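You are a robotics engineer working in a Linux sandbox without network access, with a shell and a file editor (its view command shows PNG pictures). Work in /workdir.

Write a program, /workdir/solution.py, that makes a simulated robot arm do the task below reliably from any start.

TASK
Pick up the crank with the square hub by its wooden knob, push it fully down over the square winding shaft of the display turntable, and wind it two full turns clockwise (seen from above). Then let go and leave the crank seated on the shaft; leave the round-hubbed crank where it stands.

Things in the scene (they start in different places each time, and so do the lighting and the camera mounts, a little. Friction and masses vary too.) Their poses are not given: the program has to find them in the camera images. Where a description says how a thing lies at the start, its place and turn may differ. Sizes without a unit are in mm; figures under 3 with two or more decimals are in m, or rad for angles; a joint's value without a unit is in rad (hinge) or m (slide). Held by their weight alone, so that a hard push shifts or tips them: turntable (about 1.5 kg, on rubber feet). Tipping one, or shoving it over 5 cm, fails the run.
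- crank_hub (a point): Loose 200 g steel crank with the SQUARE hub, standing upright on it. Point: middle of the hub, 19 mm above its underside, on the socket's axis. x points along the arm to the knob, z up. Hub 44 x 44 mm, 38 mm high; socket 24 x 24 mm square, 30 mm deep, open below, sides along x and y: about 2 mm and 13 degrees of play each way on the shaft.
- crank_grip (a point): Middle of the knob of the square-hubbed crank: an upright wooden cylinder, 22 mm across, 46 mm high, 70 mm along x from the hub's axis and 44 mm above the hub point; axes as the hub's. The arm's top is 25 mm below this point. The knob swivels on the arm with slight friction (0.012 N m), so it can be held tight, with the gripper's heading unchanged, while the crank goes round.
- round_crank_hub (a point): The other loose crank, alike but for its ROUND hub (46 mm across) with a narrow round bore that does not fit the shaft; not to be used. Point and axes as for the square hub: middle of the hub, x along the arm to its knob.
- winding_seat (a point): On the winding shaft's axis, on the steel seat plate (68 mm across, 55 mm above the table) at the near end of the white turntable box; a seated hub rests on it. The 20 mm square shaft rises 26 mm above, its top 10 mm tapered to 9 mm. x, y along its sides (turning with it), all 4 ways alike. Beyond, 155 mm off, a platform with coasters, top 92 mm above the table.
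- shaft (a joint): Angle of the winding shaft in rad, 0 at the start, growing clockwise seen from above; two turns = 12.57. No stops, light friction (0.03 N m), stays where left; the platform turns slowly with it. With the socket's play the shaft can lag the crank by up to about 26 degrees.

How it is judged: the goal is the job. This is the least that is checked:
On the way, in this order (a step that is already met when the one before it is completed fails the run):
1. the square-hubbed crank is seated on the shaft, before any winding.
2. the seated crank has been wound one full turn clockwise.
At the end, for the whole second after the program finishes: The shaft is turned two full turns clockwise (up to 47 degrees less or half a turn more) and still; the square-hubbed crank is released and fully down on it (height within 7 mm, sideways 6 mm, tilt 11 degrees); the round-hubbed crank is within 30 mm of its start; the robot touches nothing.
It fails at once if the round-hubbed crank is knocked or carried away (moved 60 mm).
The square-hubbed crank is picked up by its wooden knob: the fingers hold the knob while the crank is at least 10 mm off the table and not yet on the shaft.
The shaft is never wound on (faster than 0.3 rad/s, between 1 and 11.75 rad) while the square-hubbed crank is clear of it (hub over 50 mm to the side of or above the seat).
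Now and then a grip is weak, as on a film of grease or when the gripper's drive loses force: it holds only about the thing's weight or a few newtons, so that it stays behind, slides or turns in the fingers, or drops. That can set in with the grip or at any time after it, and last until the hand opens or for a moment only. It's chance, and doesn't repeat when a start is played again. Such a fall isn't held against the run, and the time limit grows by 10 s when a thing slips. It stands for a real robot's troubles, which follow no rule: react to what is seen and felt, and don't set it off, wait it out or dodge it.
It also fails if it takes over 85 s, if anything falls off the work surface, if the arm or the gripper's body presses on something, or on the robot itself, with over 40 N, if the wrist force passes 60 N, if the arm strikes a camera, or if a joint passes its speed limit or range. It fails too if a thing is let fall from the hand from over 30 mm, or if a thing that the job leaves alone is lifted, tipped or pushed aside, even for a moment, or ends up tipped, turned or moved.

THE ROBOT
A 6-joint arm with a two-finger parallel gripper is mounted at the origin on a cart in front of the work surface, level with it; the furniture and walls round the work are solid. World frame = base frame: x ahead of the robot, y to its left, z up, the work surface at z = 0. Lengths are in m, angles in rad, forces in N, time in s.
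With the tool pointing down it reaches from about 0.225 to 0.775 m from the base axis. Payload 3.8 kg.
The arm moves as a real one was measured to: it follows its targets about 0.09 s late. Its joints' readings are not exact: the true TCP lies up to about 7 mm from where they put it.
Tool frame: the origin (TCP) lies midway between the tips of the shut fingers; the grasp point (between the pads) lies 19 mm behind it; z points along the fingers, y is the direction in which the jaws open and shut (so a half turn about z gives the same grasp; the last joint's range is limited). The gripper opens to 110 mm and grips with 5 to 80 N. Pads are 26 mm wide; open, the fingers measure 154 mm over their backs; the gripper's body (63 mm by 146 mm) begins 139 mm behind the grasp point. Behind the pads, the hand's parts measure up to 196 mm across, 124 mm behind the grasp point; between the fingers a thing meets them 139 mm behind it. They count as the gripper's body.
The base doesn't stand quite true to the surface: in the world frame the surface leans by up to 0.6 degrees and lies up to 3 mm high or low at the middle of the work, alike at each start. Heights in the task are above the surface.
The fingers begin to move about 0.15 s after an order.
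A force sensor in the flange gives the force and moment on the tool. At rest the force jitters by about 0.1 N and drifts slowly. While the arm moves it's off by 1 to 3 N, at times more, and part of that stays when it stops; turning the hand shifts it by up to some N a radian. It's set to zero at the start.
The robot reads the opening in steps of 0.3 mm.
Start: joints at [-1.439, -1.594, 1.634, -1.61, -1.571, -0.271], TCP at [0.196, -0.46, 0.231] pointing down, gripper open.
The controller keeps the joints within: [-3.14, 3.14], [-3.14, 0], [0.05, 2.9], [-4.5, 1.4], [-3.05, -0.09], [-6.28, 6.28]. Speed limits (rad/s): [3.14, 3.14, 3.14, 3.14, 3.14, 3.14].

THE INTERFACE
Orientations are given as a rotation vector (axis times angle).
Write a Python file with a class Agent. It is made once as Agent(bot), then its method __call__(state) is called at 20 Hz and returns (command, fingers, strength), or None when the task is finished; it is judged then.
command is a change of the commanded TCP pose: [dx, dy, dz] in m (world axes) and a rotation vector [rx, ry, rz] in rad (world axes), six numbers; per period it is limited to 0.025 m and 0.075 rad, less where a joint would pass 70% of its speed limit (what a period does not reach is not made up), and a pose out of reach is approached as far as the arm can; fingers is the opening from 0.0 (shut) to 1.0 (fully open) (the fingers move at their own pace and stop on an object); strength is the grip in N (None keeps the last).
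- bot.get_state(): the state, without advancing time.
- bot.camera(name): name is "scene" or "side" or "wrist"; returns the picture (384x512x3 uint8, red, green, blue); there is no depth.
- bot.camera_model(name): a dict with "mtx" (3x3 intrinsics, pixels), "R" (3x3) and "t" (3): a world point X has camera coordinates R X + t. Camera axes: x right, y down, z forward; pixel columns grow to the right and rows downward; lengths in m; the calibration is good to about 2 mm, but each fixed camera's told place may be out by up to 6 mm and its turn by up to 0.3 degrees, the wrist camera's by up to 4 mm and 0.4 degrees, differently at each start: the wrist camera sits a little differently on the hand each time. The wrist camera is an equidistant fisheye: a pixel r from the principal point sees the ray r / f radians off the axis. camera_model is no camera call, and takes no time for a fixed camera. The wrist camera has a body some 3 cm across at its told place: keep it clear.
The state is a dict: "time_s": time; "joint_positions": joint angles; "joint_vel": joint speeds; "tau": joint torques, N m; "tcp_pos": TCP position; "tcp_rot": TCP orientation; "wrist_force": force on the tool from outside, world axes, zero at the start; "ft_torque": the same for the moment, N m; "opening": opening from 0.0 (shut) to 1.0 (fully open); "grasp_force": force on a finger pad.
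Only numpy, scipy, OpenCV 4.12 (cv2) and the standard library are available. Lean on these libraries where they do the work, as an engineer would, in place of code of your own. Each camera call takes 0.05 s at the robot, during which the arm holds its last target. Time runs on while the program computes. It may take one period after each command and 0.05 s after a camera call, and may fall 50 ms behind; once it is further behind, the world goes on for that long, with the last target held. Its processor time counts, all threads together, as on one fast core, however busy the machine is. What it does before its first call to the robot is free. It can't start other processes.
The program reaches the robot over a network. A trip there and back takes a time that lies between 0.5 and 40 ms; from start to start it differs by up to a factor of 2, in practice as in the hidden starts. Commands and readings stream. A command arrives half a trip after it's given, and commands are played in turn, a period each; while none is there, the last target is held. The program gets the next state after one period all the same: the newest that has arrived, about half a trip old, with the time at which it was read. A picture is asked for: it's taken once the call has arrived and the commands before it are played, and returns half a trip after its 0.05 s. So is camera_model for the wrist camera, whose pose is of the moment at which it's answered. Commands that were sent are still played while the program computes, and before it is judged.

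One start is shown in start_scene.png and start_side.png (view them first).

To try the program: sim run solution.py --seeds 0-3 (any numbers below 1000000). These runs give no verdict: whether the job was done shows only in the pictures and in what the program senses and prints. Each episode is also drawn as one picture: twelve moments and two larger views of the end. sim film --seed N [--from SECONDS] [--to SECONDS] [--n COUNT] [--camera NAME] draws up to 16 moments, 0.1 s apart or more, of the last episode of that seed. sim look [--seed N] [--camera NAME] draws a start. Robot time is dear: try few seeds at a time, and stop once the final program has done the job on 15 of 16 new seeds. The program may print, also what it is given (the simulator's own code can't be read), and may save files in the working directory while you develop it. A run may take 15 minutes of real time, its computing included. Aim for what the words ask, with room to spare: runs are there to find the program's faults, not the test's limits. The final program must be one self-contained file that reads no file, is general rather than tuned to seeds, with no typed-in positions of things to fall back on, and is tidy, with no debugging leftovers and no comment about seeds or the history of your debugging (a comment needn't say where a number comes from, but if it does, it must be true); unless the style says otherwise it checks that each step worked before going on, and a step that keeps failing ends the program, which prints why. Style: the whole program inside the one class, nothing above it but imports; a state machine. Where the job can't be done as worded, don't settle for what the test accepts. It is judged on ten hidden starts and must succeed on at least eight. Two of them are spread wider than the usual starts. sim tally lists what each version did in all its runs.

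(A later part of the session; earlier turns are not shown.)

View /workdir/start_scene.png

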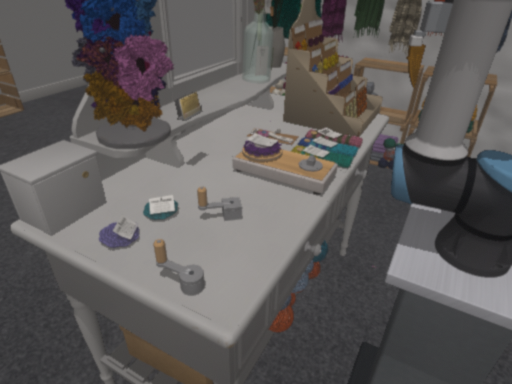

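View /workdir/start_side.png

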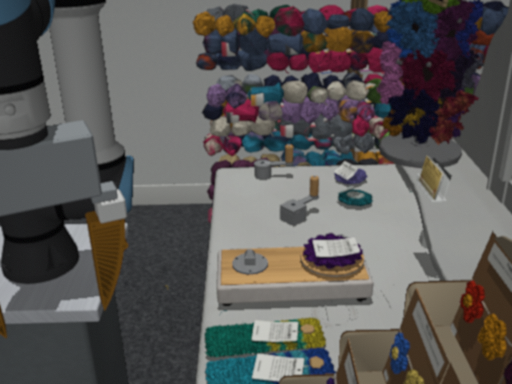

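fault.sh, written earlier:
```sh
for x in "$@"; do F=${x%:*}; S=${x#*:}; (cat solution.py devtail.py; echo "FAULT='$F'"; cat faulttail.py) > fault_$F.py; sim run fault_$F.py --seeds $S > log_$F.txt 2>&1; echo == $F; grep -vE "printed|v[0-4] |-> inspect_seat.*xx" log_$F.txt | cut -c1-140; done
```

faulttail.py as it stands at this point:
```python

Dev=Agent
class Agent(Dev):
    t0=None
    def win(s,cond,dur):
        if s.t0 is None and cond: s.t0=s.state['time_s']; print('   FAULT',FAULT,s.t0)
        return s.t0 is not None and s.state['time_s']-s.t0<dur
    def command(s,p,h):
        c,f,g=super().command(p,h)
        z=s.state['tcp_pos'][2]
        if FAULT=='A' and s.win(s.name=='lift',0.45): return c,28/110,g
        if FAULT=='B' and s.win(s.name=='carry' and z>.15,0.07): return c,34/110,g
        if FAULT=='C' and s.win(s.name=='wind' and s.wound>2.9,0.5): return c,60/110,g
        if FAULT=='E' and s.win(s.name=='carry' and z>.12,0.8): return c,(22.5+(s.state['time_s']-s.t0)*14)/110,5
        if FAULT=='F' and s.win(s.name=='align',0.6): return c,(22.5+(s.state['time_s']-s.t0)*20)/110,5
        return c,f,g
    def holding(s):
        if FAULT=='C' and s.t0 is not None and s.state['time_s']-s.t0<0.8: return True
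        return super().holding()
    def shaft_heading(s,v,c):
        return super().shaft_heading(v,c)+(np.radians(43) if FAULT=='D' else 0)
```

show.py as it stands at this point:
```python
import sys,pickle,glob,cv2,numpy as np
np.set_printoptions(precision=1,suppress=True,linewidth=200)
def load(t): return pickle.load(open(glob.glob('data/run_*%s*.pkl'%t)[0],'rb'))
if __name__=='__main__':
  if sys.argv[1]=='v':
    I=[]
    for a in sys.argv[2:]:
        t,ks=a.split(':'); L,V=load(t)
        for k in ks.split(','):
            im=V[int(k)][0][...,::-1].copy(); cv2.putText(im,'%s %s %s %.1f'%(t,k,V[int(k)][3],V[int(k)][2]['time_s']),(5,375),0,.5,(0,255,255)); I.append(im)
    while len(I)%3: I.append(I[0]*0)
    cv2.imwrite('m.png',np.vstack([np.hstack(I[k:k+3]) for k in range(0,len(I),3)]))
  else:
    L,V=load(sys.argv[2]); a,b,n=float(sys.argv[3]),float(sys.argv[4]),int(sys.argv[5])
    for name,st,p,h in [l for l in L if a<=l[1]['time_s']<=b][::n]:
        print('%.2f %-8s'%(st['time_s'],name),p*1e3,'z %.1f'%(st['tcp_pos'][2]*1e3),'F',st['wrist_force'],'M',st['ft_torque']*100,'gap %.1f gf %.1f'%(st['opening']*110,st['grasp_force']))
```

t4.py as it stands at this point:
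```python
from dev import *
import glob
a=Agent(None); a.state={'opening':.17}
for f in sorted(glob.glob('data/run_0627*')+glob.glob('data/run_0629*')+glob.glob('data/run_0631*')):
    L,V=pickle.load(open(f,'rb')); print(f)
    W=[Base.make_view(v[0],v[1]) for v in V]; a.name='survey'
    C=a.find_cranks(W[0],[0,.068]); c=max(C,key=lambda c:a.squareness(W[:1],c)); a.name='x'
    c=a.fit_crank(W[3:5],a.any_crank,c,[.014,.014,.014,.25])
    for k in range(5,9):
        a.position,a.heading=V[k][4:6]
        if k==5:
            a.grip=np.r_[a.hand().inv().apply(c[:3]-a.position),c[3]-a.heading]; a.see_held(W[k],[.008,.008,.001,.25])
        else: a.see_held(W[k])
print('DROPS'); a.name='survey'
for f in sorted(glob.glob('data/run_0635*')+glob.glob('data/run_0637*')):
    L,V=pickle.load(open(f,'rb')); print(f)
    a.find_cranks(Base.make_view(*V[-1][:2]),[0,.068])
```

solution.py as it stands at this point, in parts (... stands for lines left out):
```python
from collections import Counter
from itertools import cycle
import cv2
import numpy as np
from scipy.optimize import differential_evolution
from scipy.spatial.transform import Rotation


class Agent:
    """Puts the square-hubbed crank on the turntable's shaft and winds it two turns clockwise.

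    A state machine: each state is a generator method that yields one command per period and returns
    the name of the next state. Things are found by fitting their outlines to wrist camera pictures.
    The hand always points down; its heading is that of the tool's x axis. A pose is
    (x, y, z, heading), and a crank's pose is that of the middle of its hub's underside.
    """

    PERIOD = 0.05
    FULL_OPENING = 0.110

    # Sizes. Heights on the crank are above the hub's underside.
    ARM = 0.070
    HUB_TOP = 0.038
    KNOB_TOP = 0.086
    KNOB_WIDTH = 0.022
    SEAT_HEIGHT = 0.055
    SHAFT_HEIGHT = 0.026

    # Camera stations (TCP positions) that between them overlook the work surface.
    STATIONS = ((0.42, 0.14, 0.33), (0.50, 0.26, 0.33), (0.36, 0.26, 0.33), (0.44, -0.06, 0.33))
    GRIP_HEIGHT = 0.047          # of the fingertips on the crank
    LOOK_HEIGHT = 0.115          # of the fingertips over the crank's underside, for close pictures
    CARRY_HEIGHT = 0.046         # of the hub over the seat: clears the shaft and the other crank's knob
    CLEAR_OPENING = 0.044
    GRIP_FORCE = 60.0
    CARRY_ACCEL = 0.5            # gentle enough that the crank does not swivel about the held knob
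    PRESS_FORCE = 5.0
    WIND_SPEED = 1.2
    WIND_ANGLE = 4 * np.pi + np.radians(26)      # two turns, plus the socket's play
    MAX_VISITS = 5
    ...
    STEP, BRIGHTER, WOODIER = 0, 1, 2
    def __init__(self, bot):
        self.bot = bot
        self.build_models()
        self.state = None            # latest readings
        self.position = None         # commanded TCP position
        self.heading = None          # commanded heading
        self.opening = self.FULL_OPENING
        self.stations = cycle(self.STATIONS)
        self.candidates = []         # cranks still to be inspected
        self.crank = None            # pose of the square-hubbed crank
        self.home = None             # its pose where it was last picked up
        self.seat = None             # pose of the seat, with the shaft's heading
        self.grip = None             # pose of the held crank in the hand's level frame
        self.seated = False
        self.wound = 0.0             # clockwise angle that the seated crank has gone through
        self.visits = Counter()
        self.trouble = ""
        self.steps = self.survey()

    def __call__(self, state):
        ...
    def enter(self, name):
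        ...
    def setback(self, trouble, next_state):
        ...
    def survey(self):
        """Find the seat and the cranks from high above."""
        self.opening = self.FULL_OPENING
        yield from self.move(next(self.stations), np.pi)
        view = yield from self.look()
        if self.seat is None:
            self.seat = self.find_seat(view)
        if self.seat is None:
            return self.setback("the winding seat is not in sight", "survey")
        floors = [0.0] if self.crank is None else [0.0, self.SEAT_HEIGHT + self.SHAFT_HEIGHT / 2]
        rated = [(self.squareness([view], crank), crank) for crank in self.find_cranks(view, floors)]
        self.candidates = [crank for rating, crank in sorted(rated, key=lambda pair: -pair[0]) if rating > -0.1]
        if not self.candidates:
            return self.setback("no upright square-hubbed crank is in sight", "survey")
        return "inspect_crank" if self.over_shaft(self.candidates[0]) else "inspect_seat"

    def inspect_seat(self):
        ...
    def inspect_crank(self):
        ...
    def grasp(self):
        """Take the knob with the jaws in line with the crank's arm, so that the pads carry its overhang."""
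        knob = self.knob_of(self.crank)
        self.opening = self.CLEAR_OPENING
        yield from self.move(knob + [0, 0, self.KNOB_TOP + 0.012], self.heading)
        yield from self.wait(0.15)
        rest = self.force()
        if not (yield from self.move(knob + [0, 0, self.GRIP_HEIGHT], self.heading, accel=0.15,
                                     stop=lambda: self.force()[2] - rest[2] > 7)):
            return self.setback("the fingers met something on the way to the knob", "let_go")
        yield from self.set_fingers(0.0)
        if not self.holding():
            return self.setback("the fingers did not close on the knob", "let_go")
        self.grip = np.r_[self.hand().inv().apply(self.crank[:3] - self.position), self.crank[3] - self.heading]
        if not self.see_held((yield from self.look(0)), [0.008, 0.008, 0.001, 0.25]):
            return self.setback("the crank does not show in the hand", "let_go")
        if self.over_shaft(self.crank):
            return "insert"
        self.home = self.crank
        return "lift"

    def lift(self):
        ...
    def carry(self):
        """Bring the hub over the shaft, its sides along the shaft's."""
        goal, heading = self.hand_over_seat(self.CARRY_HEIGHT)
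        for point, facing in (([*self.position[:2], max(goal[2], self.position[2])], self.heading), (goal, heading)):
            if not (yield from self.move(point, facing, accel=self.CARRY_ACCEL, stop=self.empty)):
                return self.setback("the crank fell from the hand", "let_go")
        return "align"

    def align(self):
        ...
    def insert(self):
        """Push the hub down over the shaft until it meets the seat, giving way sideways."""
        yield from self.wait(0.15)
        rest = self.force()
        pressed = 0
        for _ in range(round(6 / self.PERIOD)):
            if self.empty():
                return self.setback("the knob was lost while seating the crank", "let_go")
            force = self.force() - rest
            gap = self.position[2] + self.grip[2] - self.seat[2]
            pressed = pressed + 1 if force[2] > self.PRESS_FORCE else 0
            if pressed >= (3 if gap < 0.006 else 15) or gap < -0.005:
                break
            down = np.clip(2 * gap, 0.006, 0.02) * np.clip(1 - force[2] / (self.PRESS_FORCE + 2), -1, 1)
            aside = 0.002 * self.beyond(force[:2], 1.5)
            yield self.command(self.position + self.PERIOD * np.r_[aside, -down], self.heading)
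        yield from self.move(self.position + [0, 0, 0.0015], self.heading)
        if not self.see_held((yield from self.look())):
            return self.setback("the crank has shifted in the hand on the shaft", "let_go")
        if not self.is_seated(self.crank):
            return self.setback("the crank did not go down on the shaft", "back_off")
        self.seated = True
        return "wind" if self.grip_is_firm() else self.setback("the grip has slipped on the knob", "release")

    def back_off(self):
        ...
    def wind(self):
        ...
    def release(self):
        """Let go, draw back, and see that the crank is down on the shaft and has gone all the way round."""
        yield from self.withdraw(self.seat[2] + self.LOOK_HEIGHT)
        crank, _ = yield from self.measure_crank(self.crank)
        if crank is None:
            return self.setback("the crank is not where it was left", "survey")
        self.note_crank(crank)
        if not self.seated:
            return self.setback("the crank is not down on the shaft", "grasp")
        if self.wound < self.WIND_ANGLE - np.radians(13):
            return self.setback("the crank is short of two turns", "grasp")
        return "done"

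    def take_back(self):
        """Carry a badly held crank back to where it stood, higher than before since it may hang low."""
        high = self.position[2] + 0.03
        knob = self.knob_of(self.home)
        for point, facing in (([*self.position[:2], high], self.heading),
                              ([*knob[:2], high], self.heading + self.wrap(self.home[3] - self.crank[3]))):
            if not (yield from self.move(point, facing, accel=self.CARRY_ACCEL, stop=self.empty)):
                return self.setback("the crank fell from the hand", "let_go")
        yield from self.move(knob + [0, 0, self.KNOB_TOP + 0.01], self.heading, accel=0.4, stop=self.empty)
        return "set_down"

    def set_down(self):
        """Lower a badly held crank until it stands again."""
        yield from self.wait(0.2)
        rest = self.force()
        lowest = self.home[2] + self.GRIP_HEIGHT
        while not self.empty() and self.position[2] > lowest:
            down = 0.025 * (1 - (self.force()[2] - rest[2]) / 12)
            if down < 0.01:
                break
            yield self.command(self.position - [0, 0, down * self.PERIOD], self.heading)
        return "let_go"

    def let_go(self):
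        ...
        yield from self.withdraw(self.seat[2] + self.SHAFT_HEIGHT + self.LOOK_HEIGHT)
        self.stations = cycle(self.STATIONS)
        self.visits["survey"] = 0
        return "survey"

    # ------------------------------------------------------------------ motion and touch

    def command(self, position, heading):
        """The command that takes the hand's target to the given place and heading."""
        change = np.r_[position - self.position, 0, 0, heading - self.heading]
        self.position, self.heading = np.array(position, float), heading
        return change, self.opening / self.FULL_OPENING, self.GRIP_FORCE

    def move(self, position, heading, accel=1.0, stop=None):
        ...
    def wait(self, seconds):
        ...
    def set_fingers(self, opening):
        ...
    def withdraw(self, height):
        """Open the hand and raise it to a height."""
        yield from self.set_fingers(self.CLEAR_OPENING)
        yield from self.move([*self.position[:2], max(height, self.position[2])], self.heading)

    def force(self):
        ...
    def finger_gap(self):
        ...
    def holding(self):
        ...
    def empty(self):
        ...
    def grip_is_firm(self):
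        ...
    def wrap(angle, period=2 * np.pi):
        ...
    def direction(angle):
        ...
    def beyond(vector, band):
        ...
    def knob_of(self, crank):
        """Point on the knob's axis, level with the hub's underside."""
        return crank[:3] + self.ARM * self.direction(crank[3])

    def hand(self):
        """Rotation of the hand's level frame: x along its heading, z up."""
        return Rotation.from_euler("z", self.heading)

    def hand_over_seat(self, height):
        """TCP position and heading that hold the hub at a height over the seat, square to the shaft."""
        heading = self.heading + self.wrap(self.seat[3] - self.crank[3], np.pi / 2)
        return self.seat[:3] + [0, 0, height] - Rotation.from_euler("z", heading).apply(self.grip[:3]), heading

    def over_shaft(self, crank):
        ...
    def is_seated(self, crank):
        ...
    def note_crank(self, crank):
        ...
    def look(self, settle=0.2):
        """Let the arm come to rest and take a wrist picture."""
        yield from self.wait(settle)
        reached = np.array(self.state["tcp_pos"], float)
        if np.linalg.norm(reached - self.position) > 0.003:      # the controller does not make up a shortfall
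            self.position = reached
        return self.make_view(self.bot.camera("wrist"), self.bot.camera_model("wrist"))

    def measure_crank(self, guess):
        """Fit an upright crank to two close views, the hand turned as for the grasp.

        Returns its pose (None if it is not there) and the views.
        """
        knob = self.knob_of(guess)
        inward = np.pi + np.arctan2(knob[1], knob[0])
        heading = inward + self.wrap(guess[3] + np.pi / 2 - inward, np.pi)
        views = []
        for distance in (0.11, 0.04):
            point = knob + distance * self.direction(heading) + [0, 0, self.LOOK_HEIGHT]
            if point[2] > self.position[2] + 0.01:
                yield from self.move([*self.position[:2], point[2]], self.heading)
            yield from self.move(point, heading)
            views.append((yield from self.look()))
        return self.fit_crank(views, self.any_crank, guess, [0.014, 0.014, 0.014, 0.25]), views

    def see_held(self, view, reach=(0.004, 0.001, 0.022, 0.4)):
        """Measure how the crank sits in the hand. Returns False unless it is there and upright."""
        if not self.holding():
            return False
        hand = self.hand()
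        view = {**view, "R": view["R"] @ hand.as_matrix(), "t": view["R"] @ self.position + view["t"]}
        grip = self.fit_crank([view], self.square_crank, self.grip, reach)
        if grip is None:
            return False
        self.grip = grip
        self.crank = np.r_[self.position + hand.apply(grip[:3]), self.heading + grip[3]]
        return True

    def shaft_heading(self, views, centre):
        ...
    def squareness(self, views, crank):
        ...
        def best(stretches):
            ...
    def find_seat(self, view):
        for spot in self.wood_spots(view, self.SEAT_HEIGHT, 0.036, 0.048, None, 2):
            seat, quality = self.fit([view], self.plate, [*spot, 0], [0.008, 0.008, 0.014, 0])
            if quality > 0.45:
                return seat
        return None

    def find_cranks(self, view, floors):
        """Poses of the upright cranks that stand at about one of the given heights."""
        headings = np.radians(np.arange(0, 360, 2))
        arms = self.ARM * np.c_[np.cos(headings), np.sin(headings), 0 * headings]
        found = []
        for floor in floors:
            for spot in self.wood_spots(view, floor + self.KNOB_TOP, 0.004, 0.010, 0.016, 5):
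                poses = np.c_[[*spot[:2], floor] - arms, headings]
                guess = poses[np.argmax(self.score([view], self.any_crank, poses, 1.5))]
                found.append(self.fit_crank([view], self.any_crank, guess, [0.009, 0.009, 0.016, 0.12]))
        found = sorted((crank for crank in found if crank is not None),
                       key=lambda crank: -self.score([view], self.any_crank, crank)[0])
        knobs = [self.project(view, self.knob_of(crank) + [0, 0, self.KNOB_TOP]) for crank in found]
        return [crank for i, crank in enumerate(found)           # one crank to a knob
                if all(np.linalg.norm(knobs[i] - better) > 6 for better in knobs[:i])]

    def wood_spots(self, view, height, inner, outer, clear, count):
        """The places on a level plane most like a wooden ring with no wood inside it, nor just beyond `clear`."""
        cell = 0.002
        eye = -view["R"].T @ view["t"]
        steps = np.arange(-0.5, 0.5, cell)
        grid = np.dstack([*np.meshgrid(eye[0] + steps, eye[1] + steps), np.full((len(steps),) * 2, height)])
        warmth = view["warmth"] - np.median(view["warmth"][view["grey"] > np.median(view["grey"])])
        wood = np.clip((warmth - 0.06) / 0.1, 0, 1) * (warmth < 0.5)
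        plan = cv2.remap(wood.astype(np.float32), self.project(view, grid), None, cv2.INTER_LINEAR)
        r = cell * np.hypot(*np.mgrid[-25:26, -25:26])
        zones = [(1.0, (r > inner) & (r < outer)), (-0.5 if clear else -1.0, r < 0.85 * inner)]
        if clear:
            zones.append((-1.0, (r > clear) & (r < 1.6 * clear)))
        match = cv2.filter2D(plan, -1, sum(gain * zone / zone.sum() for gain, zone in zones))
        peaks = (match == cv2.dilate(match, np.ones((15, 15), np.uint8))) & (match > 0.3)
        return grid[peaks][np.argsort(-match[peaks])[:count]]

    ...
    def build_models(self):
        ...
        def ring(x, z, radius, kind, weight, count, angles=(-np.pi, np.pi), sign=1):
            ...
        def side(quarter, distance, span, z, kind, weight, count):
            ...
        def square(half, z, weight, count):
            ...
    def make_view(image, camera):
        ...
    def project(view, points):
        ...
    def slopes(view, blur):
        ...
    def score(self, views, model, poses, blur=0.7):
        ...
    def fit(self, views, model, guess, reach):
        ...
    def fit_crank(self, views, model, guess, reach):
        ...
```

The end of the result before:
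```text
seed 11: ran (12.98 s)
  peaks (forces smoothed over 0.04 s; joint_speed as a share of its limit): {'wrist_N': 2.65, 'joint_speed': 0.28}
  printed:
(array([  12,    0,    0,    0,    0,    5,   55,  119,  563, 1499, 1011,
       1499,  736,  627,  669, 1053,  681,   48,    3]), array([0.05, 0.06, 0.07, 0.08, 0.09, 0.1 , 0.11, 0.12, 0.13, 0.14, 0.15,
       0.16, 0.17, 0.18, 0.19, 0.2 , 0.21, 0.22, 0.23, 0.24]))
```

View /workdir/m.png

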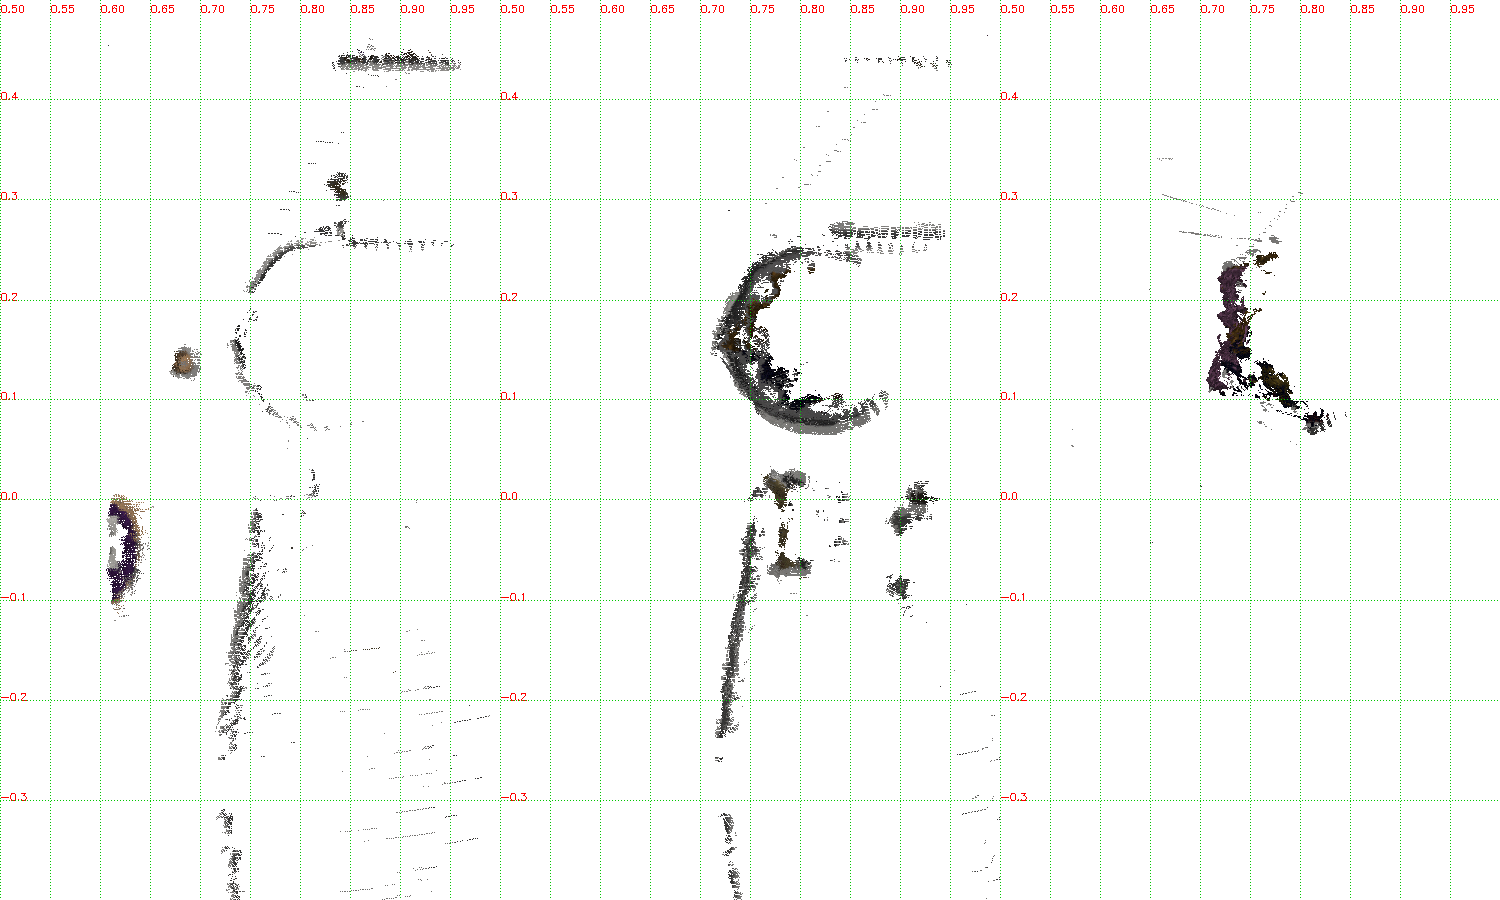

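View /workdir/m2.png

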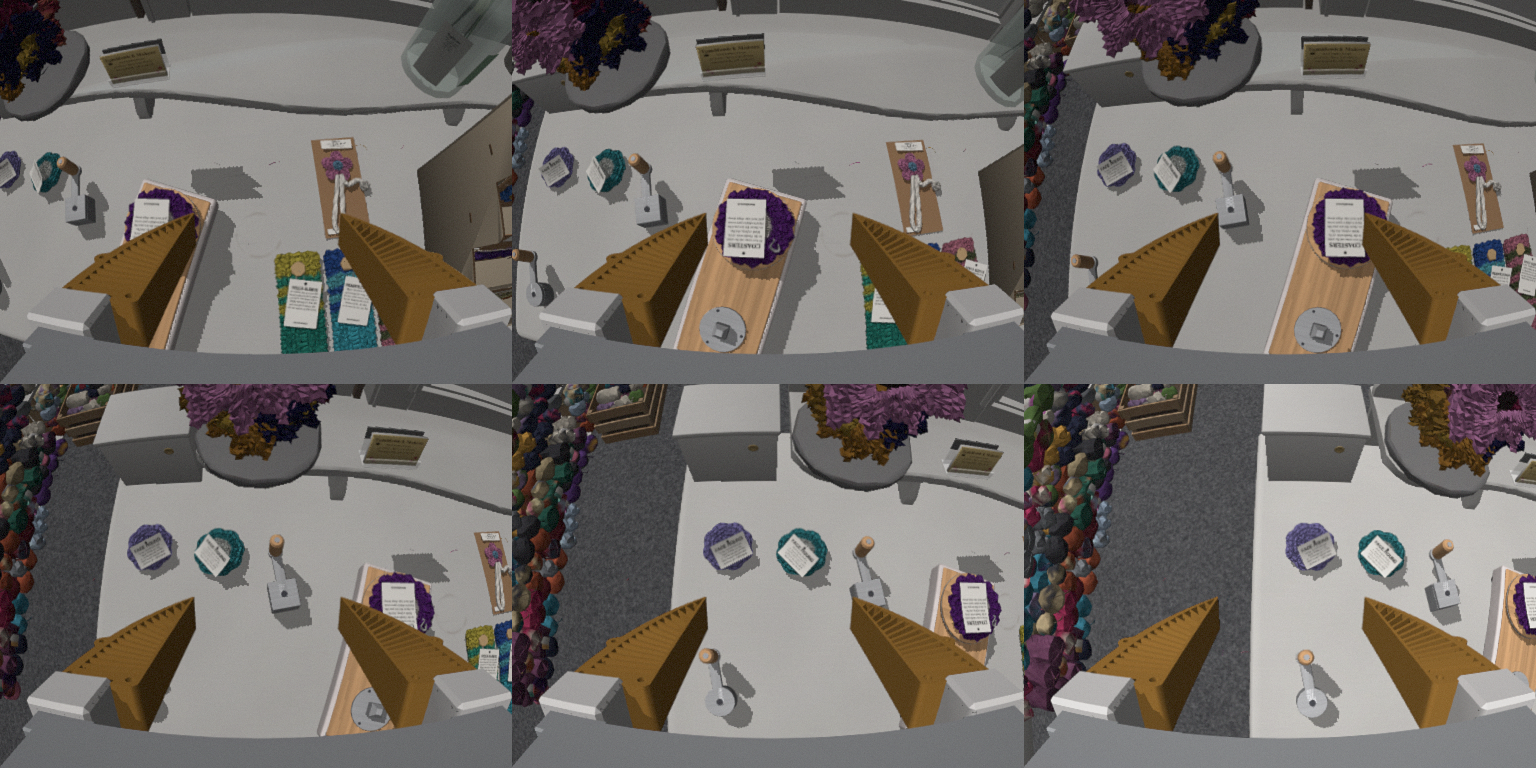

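```bash
cd /workdir; cp solution.py v2.py; python3 - <<'E'
s=open('solution.py').read()
def rep(a,b,n=1):
    global s
    assert s.count(a)>=1,a
    s=s.replace(a,b)
rep("""    The hand always points down; its heading is that of the tool's x axis. A pose is
    (x, y, z, heading), and a crank's pose is that of the middle of its hub's underside.""",
"""    The hand points down, with a heading (that of the tool's x axis) and a backward lean about the jaws' axis.
    A thing's pose is (x, y, z, heading); a crank's is that of the middle of its hub's underside.""")
rep("    FULL_OPENING = 0.110\n","    FULL_OPENING = 0.110\n    PAD_SETBACK = 0.019          # of the middle of the pads behind the fingertips\n")
rep("    GRIP_HEIGHT = 0.047 ","""    # A shelf and a bouquet line the back of the table. The upright hand may turn freely up to UPRIGHT_X;
    # farther out it leans back, away from them, and may rise up to LEANING_X.
    UPRIGHT_X, LEANING_X, LEAN = 0.595, 0.67, 0.35
    GRIP_HEIGHT = 0.047 """)
rep("        self.opening = self.FULL_OPENING\n        self.stations","        self.lean = 0.0              # commanded lean\n        self.opening = self.CLEAR_OPENING\n        self.stations")
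rep('''        self.opening = self.FULL_OPENING
        yield from self.move(next(self.stations), np.pi)''','''        yield from self.move(next(self.stations), np.pi, lean=0.0)''')
rep('''        """Take the knob with the jaws in line with the crank's arm, so that the pads carry its overhang."""
        knob = self.knob_of(self.crank)
        self.opening = self.CLEAR_OPENING
''','''        """Lower the fingers round the knob, close them, and see how the crank sits in the hand."""
        knob = self.knob_of(self.crank) + self.PAD_SETBACK * np.sin(self.lean) * self.direction(self.heading)
''')
rep("        self.home = self.crank\n","        self.home = (self.position, self.heading)\n")
rep("        self.home = None             # its pose where it was last picked up","        self.home = None             # TCP position and heading at which it was last picked up")
rep('''        for point, facing in (([*self.position[:2], max(goal[2], self.position[2])], self.heading), (goal, heading)):''',
'''        for point, facing in ((self.overhead(goal[2]), self.heading), (goal, heading)):''')
rep('''        return "wind" if self.grip_is_firm() else self.setback("the grip has slipped on the knob", "release")''',
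'''        if not self.grip_is_firm():
            return self.setback("the grip has slipped on the knob", "release")
        return "release" if self.lean else "wind"        # winding needs an upright hand''')
rep('''        high = self.position[2] + 0.03
        knob = self.knob_of(self.home)
        for point, facing in (([*self.position[:2], high], self.heading),
                              ([*knob[:2], high], self.heading + self.wrap(self.home[3] - self.crank[3]))):
            if not (yield from self.move(point, facing, accel=self.CARRY_ACCEL, stop=self.empty)):
                return self.setback("the crank fell from the hand", "let_go")
        yield from self.move(knob + [0, 0, self.KNOB_TOP + 0.01], self.heading, accel=0.4, stop=self.empty)
''','''        (x, y, z), heading = self.home
        high = self.position[2] + 0.03
        for point, facing in ((self.overhead(high), self.heading), ([min(x, self.LEANING_X), y, high], heading),
                              ([x, y, z + 0.05], heading)):
            if not (yield from self.move(point, facing, accel=self.CARRY_ACCEL, stop=self.empty)):
                return self.setback("the crank fell from the hand", "let_go")
''')
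rep("        lowest = self.home[2] + self.GRIP_HEIGHT\n","        lowest = self.home[0][2]\n")
a=s.index("    def command("); b=s.index("    def wait(")
s=s[:a]+'''    def command(self, position, heading, lean=None):
        """The command that takes the hand's target to the given place, heading and lean."""
        lean = self.lean if lean is None else lean
        old, new = Rotation.from_euler("ZY", [[self.heading, -self.lean], [heading, -lean]])
        change = np.r_[position - self.position, (new * old.inv()).as_rotvec()]
        self.position, self.heading, self.lean = np.array(position, float), heading, lean
        return change, self.opening / self.FULL_OPENING, self.GRIP_FORCE

    def move(self, position, heading, lean=None, accel=1.0, stop=None):
        """Move smoothly along a straight line. Returns False if `stop` cut the move short."""
        start = np.r_[self.position, self.heading, self.lean]
        change = np.r_[position, heading, self.lean if lean is None else lean] - start
        length, turn = np.linalg.norm(change[:3]), np.linalg.norm(change[3:])
        duration = max(np.sqrt(5.8 * (length + self.ARM * turn) / accel), length / 0.23, turn / 0.7)
        for u in np.linspace(0, 1, int(duration / self.PERIOD) + 2)[1:]:
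            if stop is not None and stop():
                return False
            target = start + change * u ** 3 * (10 - 15 * u + 6 * u * u)
            yield self.command(target[:3], *target[3:])
        return True

'''+s[b:]
rep("        yield from self.move([*self.position[:2], max(height, self.position[2])], self.heading)\n","        yield from self.move(self.overhead(height), self.heading)\n")
rep("    def hand_over_seat(",'''    def overhead(self, height):
        """The place to which the hand rises to be at least at a given height."""
        return np.array([min(self.position[0], self.LEANING_X), self.position[1], max(height, self.position[2])])

    def hand_over_seat(''')
a=s.index("    def measure_crank("); b=s.index("    def see_held(")
s=s[:a]+'''    def measure_crank(self, guess):
        """Fit an upright crank to two close views, which leave the hand over the knob, ready for the grasp.

        Where there is room, the jaws are in line with the crank's arm, so that the pads carry its overhang.
        Returns the crank's pose (None if it is not there) and the views.
        """
        above = self.knob_of(guess) + [0, 0, self.LOOK_HEIGHT]
        heading, lean = self.heading + self.wrap(guess[3] + np.pi / 2 - self.heading, np.pi), 0.0
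        if above[0] > self.UPRIGHT_X and not self.over_shaft(guess):
            heading, lean = 0.0, self.LEAN
        aside = 0.07 * self.direction(heading + np.pi / 2)
        beside = min(above + aside, above - aside, key=lambda point: point[0] + 0.1 * abs(point[1]))
        if above[2] > self.position[2] + 0.01:
            yield from self.move(self.overhead(above[2]), self.heading)
        if lean:
            yield from self.move([self.UPRIGHT_X - 0.03, beside[1], beside[2] + 0.02], heading, lean)
        views = []
        for point in (beside, above):
            yield from self.move(point, heading, lean)
            views.append((yield from self.look()))
        return self.fit_crank(views, self.any_crank, guess, [0.014, 0.014, 0.014, 0.25]), views

'''+s[b:]
rep('"release" if self.lean else','"release" if self.lean > self.LEAN / 2 else')
rep("0.036, 0.048, None, 2)","0.036, 0.048, 2)"); rep("0.004, 0.010, 0.016, 5)","0.004, 0.010, 5)")
rep("inner, outer, clear, count","inner, outer, count"); rep("with no wood inside it, nor just beyond `clear`.","with no wood inside it.")
a=s.index("        zones = [("); b=s.index("        peaks = (")
s=s[:a]+'''        ring, hole = (r > inner) & (r < outer), r < 0.85 * inner
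        match = cv2.filter2D(plan, -1, ring / ring.sum() - hole / hole.sum())
'''+s[b:]
rep("(match > 0.3)","(match > 0.15)")
rep('''        if self.wound < self.WIND_ANGLE - np.radians(13):
            return self.setback("the crank is short of two turns", "grasp")
        return "done"''','''        if self.wound < self.WIND_ANGLE - np.radians(13):
            return self.setback("the crank still has to be wound further", "grasp")
        return "done"''')
open('solution.py','w').write(s)
d=open('faulttail.py').read().replace("def command(s,p,h):","def command(s,*a):").replace("command(p,h)","command(*a)")
open('faulttail.py','w').write(d)
E
cat > t6.py <<'E'
from solution import *
import glob,pickle
np.set_printoptions(precision=3,suppress=True,linewidth=200)
a=Agent(None)
for f in sorted(glob.glob('data/run_*')):
    L,V=pickle.load(open(f,'rb'))
    for k,x in enumerate(V):
        if x[3] in('survey','relocate'):
            v=a.make_view(x[0],x[1]); C=a.find_cranks(v,[0,.068] if k else [0]); out=[]
            for c in C:
                S=a.wood_spots(v,c[2]+.086,.004,.01,9); out.append((int(np.argmin(np.linalg.norm(S[:,:2]-a.knob_of(c)[:2],axis=1))),round(float(a.squareness([v],c)),2)))
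            print(f,k,out,a.find_seat(v) is not None)
E
python3 t6.py
```

```text
data/run_062709_541.pkl 0 [(0, -0.38), (1, 0.34)] True
data/run_062709_606.pkl 0 [(1, -0.5), (0, 0.37)] True
data/run_062929_303.pkl 0 [(0, -0.47), (1, 0.36)] True
data/run_062929_421.pkl 0 [(1, 0.43), (1, -0.43)] True
data/run_062929_79.pkl 0 [(0, -0.48), (1, 0.4)] True
data/run_062930_695.pkl 0 [(1, -0.45), (0, 0.37)] True
data/run_063109_56.pkl 0 [(1, -0.52), (0, 0.4)] True
data/run_063109_690.pkl 0 [(1, 0.3), (0, -0.35)] True
data/run_063112_190.pkl 0 [(0, -0.44), (0, 0.29)] True
data/run_063122_922.pkl 0 [(0, -0.46), (1, 0.4)] True
data/run_063501_353.pkl 0 [(0, -0.47), (1, 0.36)] True
data/run_063501_353.pkl 7 [(1, -0.47), (0, 0.3)] False
data/run_063501_37.pkl 0 [(1, -0.45), (0, 0.37)] True
data/run_063501_37.pkl 7 [(0, 0.38), (1, -0.42)] True
data/run_063501_404.pkl 0 [(1, 0.43), (1, -0.43)] True
data/run_063501_404.pkl 7 [(0, 0.48), (0, -0.36)] True
data/run_063501_539.pkl 0 [(0, -0.48), (1, 0.4)] True
data/run_063501_539.pkl 7 [(1, -0.49), (0, 0.39)] False
data/run_063711_207.pkl 0 [(1, 0.3), (0, -0.35)] True
data/run_063711_207.pkl 7 [(0, -0.32)] True
data/run_063711_209.pkl 0 [(1, 0.43), (1, -0.43)] True
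data/run_063711_209.pkl 7 [] True
data/run_063711_293.pkl 0 [(0, -0.48), (1, 0.4)] True
data/run_063711_293.pkl 7 [(1, 0.29), (0, -0.44)] True
data/run_063711_455.pkl 0 [(0, -0.47), (1, 0.36)] True
data/run_063711_455.pkl 7 [(0, 0.3), (1, -0.48)] True
data/run_064308_717.pkl 0 [(1, -0.56), (0, 0.4)] True
data/run_064308_717.pkl 7 [(1, -0.57), (0, 0.44)] True
data/run_064534_4.pkl 0 [(1, -0.5), (0, 0.28)] True
data/run_064534_4.pkl 9 [(1, -0.49), (0, 0.49)] True
data/run_064534_4.pkl 10 [(1, -0.38), (0, 0.39)] False
data/run_064534_4.pkl 11 [(1, -0.34), (0, 0.42)] True
data/run_064534_4.pkl 12 [(0, 0.46), (2, -0.49)] True
data/run_064730_924.pkl 0 [(1, 0.39), (0, -0.54)] True
data/run_064856_669.pkl 0 [(0, -0.47), (1, 0.36)] True
data/run_065019_600.pkl 0 [(0, -0.52), (0, 0.33)] True
data/run_065019_600.pkl 8 [(1, -0.52), (0, 0.49)] True
```

```bash
cd /workdir; cat solution.py devtail.py > dev.py; sim run dev.py --seeds 11,16,1 > log3.txt 2>&1; cut -c1-140 log3.txt
```

```text
seed 11: ran (48.31 s, 1.42 s of it while the program computed)
  peaks (forces smoothed over 0.04 s; joint_speed as a share of its limit): {'wrist_N': 6.05, 'joint_speed': 0.39}
  printed:
         v0 plate [ 0.4323 -0.0067  0.0619  0.    ] q 0.71
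         v0 crank [0.4474 0.356  0.0029 0.1892] q 0.65 dot 0.77 cap 0.66 sq -0.50
    3.0 s: no upright square-hubbed crank is in sight
    3.0 -> survey  gap 44.0 gf 0  
         v1 crank [0.447  0.3577 0.0027 0.1804] q 0.64 dot 0.77 cap 0.71 sq -0.54
         v1 crank [0.6122 0.1233 0.0028 0.1862] q 0.68 dot 0.82 cap 0.69 sq 0.46
    4.7 -> inspect_seat 065735_637 gap 44.0 gf 0  
         v3 plate [ 0.4322 -0.0072  0.058   0.    ] q 0.70
    8.1 -> inspect_crank  gap 44.0 gf 0 seat [ 0.4322 -0.0072  0.058  -0.2967] 
         v5 crank [0.6196 0.1295 0.0054 0.1822] q 0.65 dot 0.81 cap 0.70 sq 0.40
    14.7 -> grasp  gap 44.0 gf 0  
         v6 crank [-0.0752 -0.0126 -0.0471  0.2018] q 0.57 dot 0.82 cap 0.68 sq 0.39
    17.3 -> lift  gap 18.5 gf 60  
         v7 crank [-0.0754 -0.0125 -0.0475  0.1995] q 0.59 dot 0.82 cap 0.65 sq 0.48
    18.2 -> carry  gap 18.5 gf 60  
    21.0 -> align  gap 18.5 gf 60  
         v8 crank [-0.0752 -0.0126 -0.0478  0.203 ] q 0.61 dot 0.83 cap 0.65 sq 0.49
         v8 plate [ 0.4407 -0.0042  0.058  -0.2967] q 0.41
    21.9 -> insert  gap 18.5 gf 60 seat [ 0.4407 -0.0042  0.058  -0.2967] 
         v9 crank [-0.0752 -0.0125 -0.0476  0.2014] q 0.60 dot 0.83 cap 0.66 sq 0.47
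    24.5 -> release  gap 18.5 gf 60  
         v11 crank [ 0.437  -0.0078  0.0589 -0.2947] q 0.64 dot 0.81 cap 0.69 sq 0.55
    28.9 s: the crank still has to be wound further
    28.9 -> grasp  gap 44.0 gf 0  
         v12 crank [-0.0001 -0.0686 -0.0466  1.5779] q 0.62 dot 0.81 cap 0.71 sq 0.49
    31.3 -> insert  gap 18.5 gf 60 seat [ 0.4407 -0.0042  0.058  -0.2967] 
         v13 crank [-0.     -0.0688 -0.0475  1.5741] q 0.63 dot 0.78 cap 0.72 sq 0.53
    32.2 -> wind  gap 18.5 gf 60  
    43.9 -> release  gap 18.5 gf 60  
         v15 crank [  0.4342  -0.0078   0.0588 -13.316 ] q 0.66 dot 0.80 cap 0.69 sq 0.49
    46.9 -> done 065735_637 gap 44.0 gf 0  
    Done: the crank is seated and has been wound 2.07 turns.
seed 16: ran (46.14 s, 1.15 s of it while the program computed)
  peaks (forces smoothed over 0.04 s; joint_speed as a share of its limit): {'wrist_N': 5.27, 'joint_speed': 0.42}
  printed:
         v0 plate [ 0.4745 -0.0435  0.0633  0.    ] q 0.69
         v0 crank [0.544  0.1555 0.0081 0.4287] q 0.73 dot 0.85 cap 0.69 sq 0.26
         v0 crank [0.4184 0.3529 0.0057 0.4561] q 0.71 dot 0.84 cap 0.65 sq -0.58
    3.0 -> inspect_seat 065737_590 gap 44.0 gf 0  
         v2 plate [ 0.4749 -0.0441  0.0619  0.    ] q 0.68
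    6.2 -> inspect_crank  gap 44.0 gf 0 seat [ 0.4749 -0.0441  0.0619  1.4835] 
         v4 crank [0.5493 0.1563 0.0076 0.4289] q 0.60 dot 0.69 cap 0.67 sq 0.35
    12.5 -> grasp  gap 44.0 gf 0  
         v5 crank [-0.0704 -0.0292 -0.0472  0.4213] q 0.56 dot 0.76 cap 0.62 sq 0.37
    15.1 -> lift  gap 18.5 gf 60  
         v6 crank [-0.0706 -0.0291 -0.0474  0.4195] q 0.57 dot 0.76 cap 0.66 sq 0.41
    15.9 -> carry  gap 18.5 gf 60  
    19.0 -> align  gap 18.5 gf 60  
         v7 crank [-0.0705 -0.0293 -0.0476  0.4215] q 0.60 dot 0.77 cap 0.65 sq 0.48
         v7 plate [ 0.4795 -0.0446  0.0619  1.4835] q 0.40
    19.8 -> insert  gap 18.5 gf 60 seat [ 0.4795 -0.0446  0.0619  1.4835] 
         v8 crank [-0.0706 -0.0291 -0.0471  0.4192] q 0.60 dot 0.78 cap 0.65 sq 0.46
    22.6 -> release  gap 18.5 gf 60  
         v10 crank [ 0.4772 -0.0457  0.0633 -0.0868] q 0.57 dot 0.64 cap 0.66 sq 0.43
    26.6 s: the crank still has to be wound further
    26.6 -> grasp  gap 44.0 gf 0  
         v11 crank [ 0.0003 -0.0706 -0.0479  1.5753] q 0.57 dot 0.78 cap 0.66 sq 0.36
    29.1 -> insert  gap 18.5 gf 60 seat [ 0.4795 -0.0446  0.0619  1.4835] 
         v12 crank [ 0.0005 -0.0709 -0.0486  1.574 ] q 0.56 dot 0.76 cap 0.65 sq 0.38
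    30.0 -> wind  gap 18.5 gf 60  
    41.7 -> release  gap 18.5 gf 60  
         v14 crank [  0.4756  -0.0453   0.0634 -13.1023] q 0.63 dot 0.76 cap 0.65 sq 0.45
    44.7 -> done 065737_590 gap 44.0 gf 0  
    Done: the crank is seated and has been wound 2.07 turns.
seed 1: ran (45.98 s, 0.94 s of it while the program computed)
  peaks (forces smoothed over 0.04 s; joint_speed as a share of its limit): {'wrist_N': 7.36, 'joint_speed': 0.4}
  printed:
         v0 plate [ 0.5262 -0.0773  0.0613  0.    ] q 0.69
         v0 crank [0.5299 0.1367 0.0081 6.1074] q 0.66 dot 0.73 cap 0.68 sq 0.37
         v0 crank [0.4931 0.3917 0.0068 5.9737] q 0.69 dot 0.77 cap 0.65 sq -0.50
    3.0 -> inspect_seat 065736_922 gap 44.0 gf 0  
         v2 plate [ 0.5261 -0.0786  0.0602  0.    ] q 0.68
    6.2 -> inspect_crank  gap 44.0 gf 0 seat [ 0.5261 -0.0786  0.0602 -2.8623] 
         v4 crank [0.5348 0.1306 0.0059 6.1101] q 0.62 dot 0.71 cap 0.68 sq 0.37
    12.4 -> grasp  gap 44.0 gf 0  
         v5 crank [-0.0753  0.0125 -0.047   6.0688] q 0.58 dot 0.76 cap 0.67 sq 0.41
    14.9 -> lift  gap 18.5 gf 60  
         v6 crank [-0.0755  0.0124 -0.0474  6.0702] q 0.56 dot 0.76 cap 0.66 sq 0.39
    15.8 -> carry  gap 18.5 gf 60  
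    18.4 -> align  gap 18.5 gf 60  
         v7 crank [-0.0755  0.0125 -0.0473  6.0703] q 0.55 dot 0.74 cap 0.65 sq 0.39
         v7 plate [ 0.5312 -0.083   0.0602 -2.8623] q 0.40
    19.4 -> insert  gap 18.5 gf 60 seat [ 0.5312 -0.083   0.0602 -2.8623] 
         v8 crank [-0.0755  0.0125 -0.0469  6.0696] q 0.57 dot 0.77 cap 0.68 sq 0.41
    22.2 -> release  gap 18.5 gf 60  
         v10 crank [ 0.5309 -0.0784  0.0626  6.5564] q 0.62 dot 0.77 cap 0.69 sq 0.35
    26.6 s: the crank still has to be wound further
    26.6 -> grasp  gap 44.0 gf 0  
         v11 crank [ 0.0002  0.0674 -0.0457  4.6985] q 0.56 dot 0.75 cap 0.69 sq 0.30
    29.0 -> insert  gap 18.5 gf 60 seat [ 0.5312 -0.083   0.0602 -2.8623] 
         v12 crank [ 0.0001  0.0674 -0.0454  4.6977] q 0.57 dot 0.78 cap 0.70 sq 0.30
    29.9 -> wind  gap 18.5 gf 60  
    41.5 -> release  gap 18.5 gf 60  
         v14 crank [ 0.5307 -0.0796  0.0628 -6.4435] q 0.62 dot 0.72 cap 0.71 sq 0.43
    44.6 -> done 065736_922 gap 44.0 gf 0  
    Done: the crank is seated and has been wound 2.07 turns.
seed 1 drawn, picture: /workdir/pics/film_34_1.png
seed 11 drawn, picture: /workdir/pics/film_34_11.png
seed 16 drawn, picture: /workdir/pics/film_34_16.png
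3 run
```

```bash
cd /workdir; sim film --seed 11 --from 11 --to 33 --n 12 --camera side; python3 show.py v 065735_637:4,5,6,8,10,15
```

View /workdir/m.png

```text
picture: /workdir/pics/part_1_11.png
```

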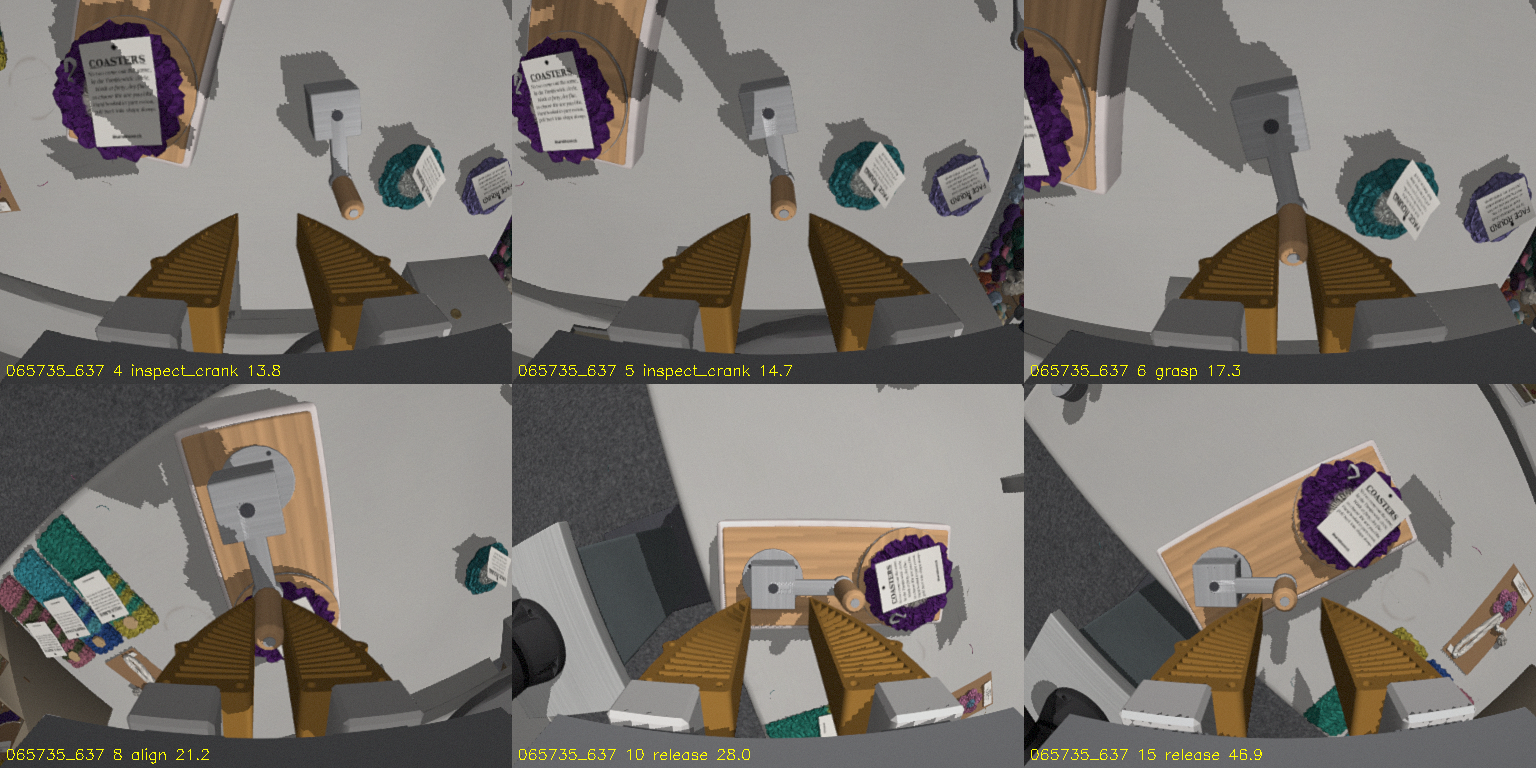

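View /workdir/pics/part_1_11.png

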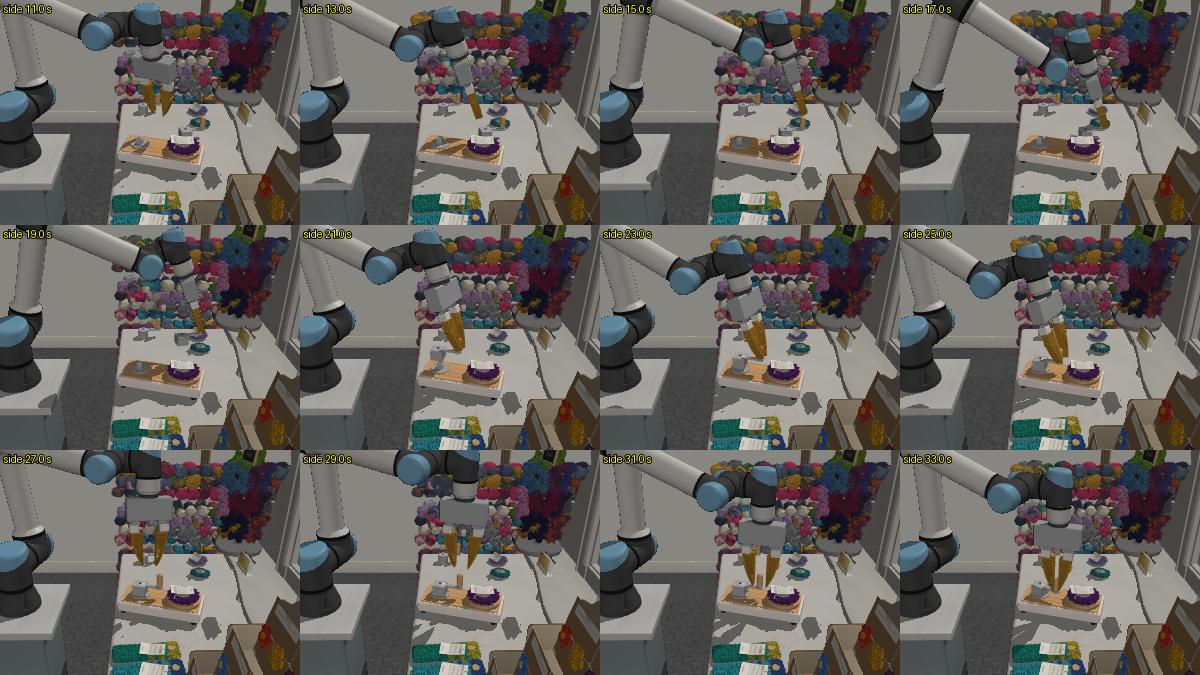

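```bash
cd /workdir; cat > t7.py <<'E'
from solution import *
import glob,pickle,time
a=Agent(None); rng=np.random.default_rng(0); n=bad=pn=pbad=0; t=time.process_time()
for f in sorted(glob.glob('data/run_0657*')+glob.glob('data/run_0629*')+glob.glob('data/run_0631*')):
    L,V=pickle.load(open(f,'rb')); W=[a.make_view(v[0],v[1]) for v in V]
    k=[i for i,v in enumerate(V) if v[3]=='inspect_crank'][0]; ks=[i for i,v in enumerate(V) if v[3]=='survey'][-1]
    c=max(a.find_cranks(W[ks],[0]),key=lambda c:a.squareness([W[ks]],c)); c=a.fit_crank(W[k:k+2],a.any_crank,c,[.014,.014,.014,.25])
    ka=[i for i,v in enumerate(V) if v[3]=='align'][0]; s=a.fit(W[k-2:k],a.plate,a.find_seat(W[0]),[.012,.012,.012,0])[0]; p=a.fit([W[ka]],a.plate,s,[.014,.014,0,0])[0]
    for j in range(15):
        d=rng.uniform(-1,1,4)*[.012,.012,.008,.05]
        r=a.fit_crank(W[k:k+2],a.any_crank,c+d,[.014,.014,.014,.25]); n+=1
        if r is None or np.abs(r-c)[:3].max()>.0015: bad+=1; print(f,d.round(3),None if r is None else (r-c).round(4))
        r=a.fit([W[ka]],a.plate,p+d*[1,1,0,0],[.014,.014,0,0])[0]; pn+=1
        if np.abs(r-p).max()>.001: pbad+=1; print('plate',f,d.round(3),(r-p).round(4))
print(bad,n,pbad,pn,(time.process_time()-t)/n)
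E
python3 t7.py; sed -i "s/if FAULT=='B' and s.win(s.name=='carry' and z>.15,0.07): return c,34\/110,g/if FAULT=='B' and s.win(s.name=='carry' and z>.14,0.03): return c,30\/110,g/; s/s.name=='carry' and z>.12,0.8/s.name=='carry' and z>.12,1.0/" faulttail.py; bash fault.sh B:1 E:4
```

```text
data/run_063112_190.pkl [ 0.008  0.008 -0.002 -0.003] None
data/run_065735_637.pkl [ 0.008 -0.006 -0.006 -0.03 ] None
data/run_065737_590.pkl [-0.012 -0.008 -0.001 -0.012] None
3 165 0 165 0.1873964840060606
== B
seed 1: ran (61.63 s, 1.03 s of it while the program computed)
  peaks (forces smoothed over 0.04 s; joint_speed as a share of its limit): {'wrist_N': 7.61, 'joint_speed': 0.4}
    3.0 -> inspect_seat 070146_128 gap 44.0 gf 0  
    6.0 -> inspect_crank  gap 44.0 gf 0 seat [ 0.5261 -0.0786  0.0602 -2.8972] 
    12.3 -> grasp  gap 44.0 gf 0  
         v5 crank [-0.0754  0.0124 -0.0469  6.0685] q 0.57 dot 0.75 cap 0.67 sq 0.39
    14.7 -> lift  gap 18.5 gf 60  
         v6 crank [-0.0755  0.0124 -0.0474  6.0698] q 0.56 dot 0.75 cap 0.66 sq 0.41
    15.6 -> carry  gap 18.5 gf 60  
       FAULT B 16.5
    18.3 -> align  gap 16.7 gf 60  
         v7 NO crank q 0.28
    18.5 s: the crank has slipped in the hand
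    18.5 -> take_back  gap 16.7 gf 60  
    21.8 -> set_down  gap 16.7 gf 60  
    23.5 -> let_go  gap 16.7 gf 60  
    24.8 -> survey  gap 44.0 gf 0  
         v8 crank [0.5241 0.1233 0.0108 6.2591] q 0.65 dot 0.70 cap 0.67 sq 0.37
         v8 crank [0.493  0.3918 0.0064 5.9746] q 0.68 dot 0.76 cap 0.65 sq -0.50
         v8 NO crank q 0.38
         v8 NO crank q 0.39
    29.6 -> inspect_seat 070146_128 gap 44.0 gf 0  
         v10 plate [ 0.5262 -0.0787  0.0607 -2.8972] q 0.69
    32.5 -> inspect_crank  gap 44.0 gf 0 seat [ 0.5262 -0.0787  0.0607 -2.8972] 
         v12 crank [0.5243 0.1183 0.0067 6.2594] q 0.66 dot 0.76 cap 0.70 sq 0.37
    35.9 -> grasp  gap 44.0 gf 0  
         v13 crank [ 0.     -0.0729 -0.048   1.5712] q 0.54 dot 0.61 cap 0.68 sq 0.38
    38.4 -> lift  gap 18.5 gf 60  
         v14 crank [ 0.     -0.073  -0.0484  1.5684] q 0.55 dot 0.65 cap 0.67 sq 0.39
    39.2 -> carry  gap 18.5 gf 60  
    41.9 -> align  gap 18.5 gf 60  
         v15 crank [ 0.0003 -0.073  -0.0491  1.5692] q 0.60 dot 0.82 cap 0.70 sq 0.39
         v15 plate [ 0.5257 -0.0837  0.0607 -2.8972] q 0.32
    42.7 -> insert  gap 18.5 gf 60 seat [ 0.5257 -0.0837  0.0607 -2.8972] 
         v16 crank [ 0.0001 -0.073  -0.049   1.568 ] q 0.57 dot 0.73 cap 0.69 sq 0.35
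    45.6 -> wind  gap 18.5 gf 60  
    57.2 -> release  gap 18.5 gf 60  
         v18 crank [ 0.5243 -0.0821  0.0622 -6.4774] q 0.60 dot 0.63 cap 0.67 sq 0.39
    60.2 -> done 070146_128 gap 44.0 gf 0  
    Done: the crank is seated and has been wound 2.07 turns.
seed 1 drawn, picture: /workdir/pics/film_35_1.png
1 run
== E
seed 4: ran (49.5 s, 1.92 s of it while the program computed)
  peaks (forces smoothed over 0.04 s; joint_speed as a share of its limit): {'wrist_N': 4.43, 'joint_speed': 0.41}
    3.0 -> inspect_seat 070352_879 gap 44.0 gf 0  
    6.4 -> inspect_crank  gap 44.0 gf 0 seat [ 0.4521 -0.0766  0.0564 -1.8151] 
    9.1 -> grasp  gap 44.0 gf 0  
         v5 crank [ 0.      0.0702 -0.048  -1.5677] q 0.57 dot 0.79 cap 0.70 sq 0.32
    11.5 -> lift  gap 18.5 gf 60  
         v6 crank [ 0.0005  0.0705 -0.0497 -1.5659] q 0.57 dot 0.78 cap 0.70 sq 0.33
    12.3 -> carry  gap 18.5 gf 60  
       FAULT E 13.0
    14.3 s: the crank fell from the hand
    14.3 -> let_go  gap 4.0 gf 0  
    15.4 -> survey  gap 44.0 gf 0  
         v7 crank [ 0.4636  0.4201 -0.0014  6.1169] q 0.68 dot 0.82 cap 0.64 sq -0.47
         v7 crank [0.5658 0.2784 0.0039 1.175 ] q 0.62 dot 0.82 cap 0.63 sq 0.38
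         v7 NO crank q 0.37
         v7 NO crank q 0.42
    16.8 -> inspect_seat 070352_879 gap 44.0 gf 0  
         v9 plate [ 0.4521 -0.0765  0.0563 -1.8151] q 0.69
    20.0 -> inspect_crank  gap 44.0 gf 0 seat [ 0.4521 -0.0765  0.0563 -1.8326] 
         v11 crank [0.5667 0.2796 0.002  1.1773] q 0.66 dot 0.75 cap 0.67 sq 0.39
    22.7 -> grasp  gap 44.0 gf 0  
         v12 crank [-0.0001  0.0703 -0.0475 -1.5674] q 0.57 dot 0.80 cap 0.69 sq 0.32
    25.2 -> lift  gap 18.5 gf 60  
         v13 crank [ 0.0002  0.0704 -0.0484 -1.5648] q 0.57 dot 0.80 cap 0.70 sq 0.32
    26.0 -> carry  gap 18.5 gf 60  
    29.2 -> align  gap 18.5 gf 60  
         v14 crank [ 0.0004  0.0703 -0.0489 -1.5639] q 0.56 dot 0.78 cap 0.71 sq 0.27
         v14 plate [ 0.452  -0.0763  0.0563 -1.8326] q 0.40
    30.3 -> insert  gap 18.5 gf 60 seat [ 0.452  -0.0763  0.0563 -1.8326] 
         v15 crank [ 0.0002  0.0703 -0.048  -1.5665] q 0.59 dot 0.80 cap 0.71 sq 0.33
    33.3 -> wind  gap 18.5 gf 60  
    45.0 -> release  gap 18.5 gf 60  
         v17 crank [  0.4519  -0.0761   0.058  -11.7076] q 0.69 dot 0.78 cap 0.68 sq 0.39
    48.1 -> done 070352_879 gap 44.0 gf 0  
    Done: the crank is seated and has been wound 2.07 turns.
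seed 4 drawn, picture: /workdir/pics/film_36_4.png
1 run
```

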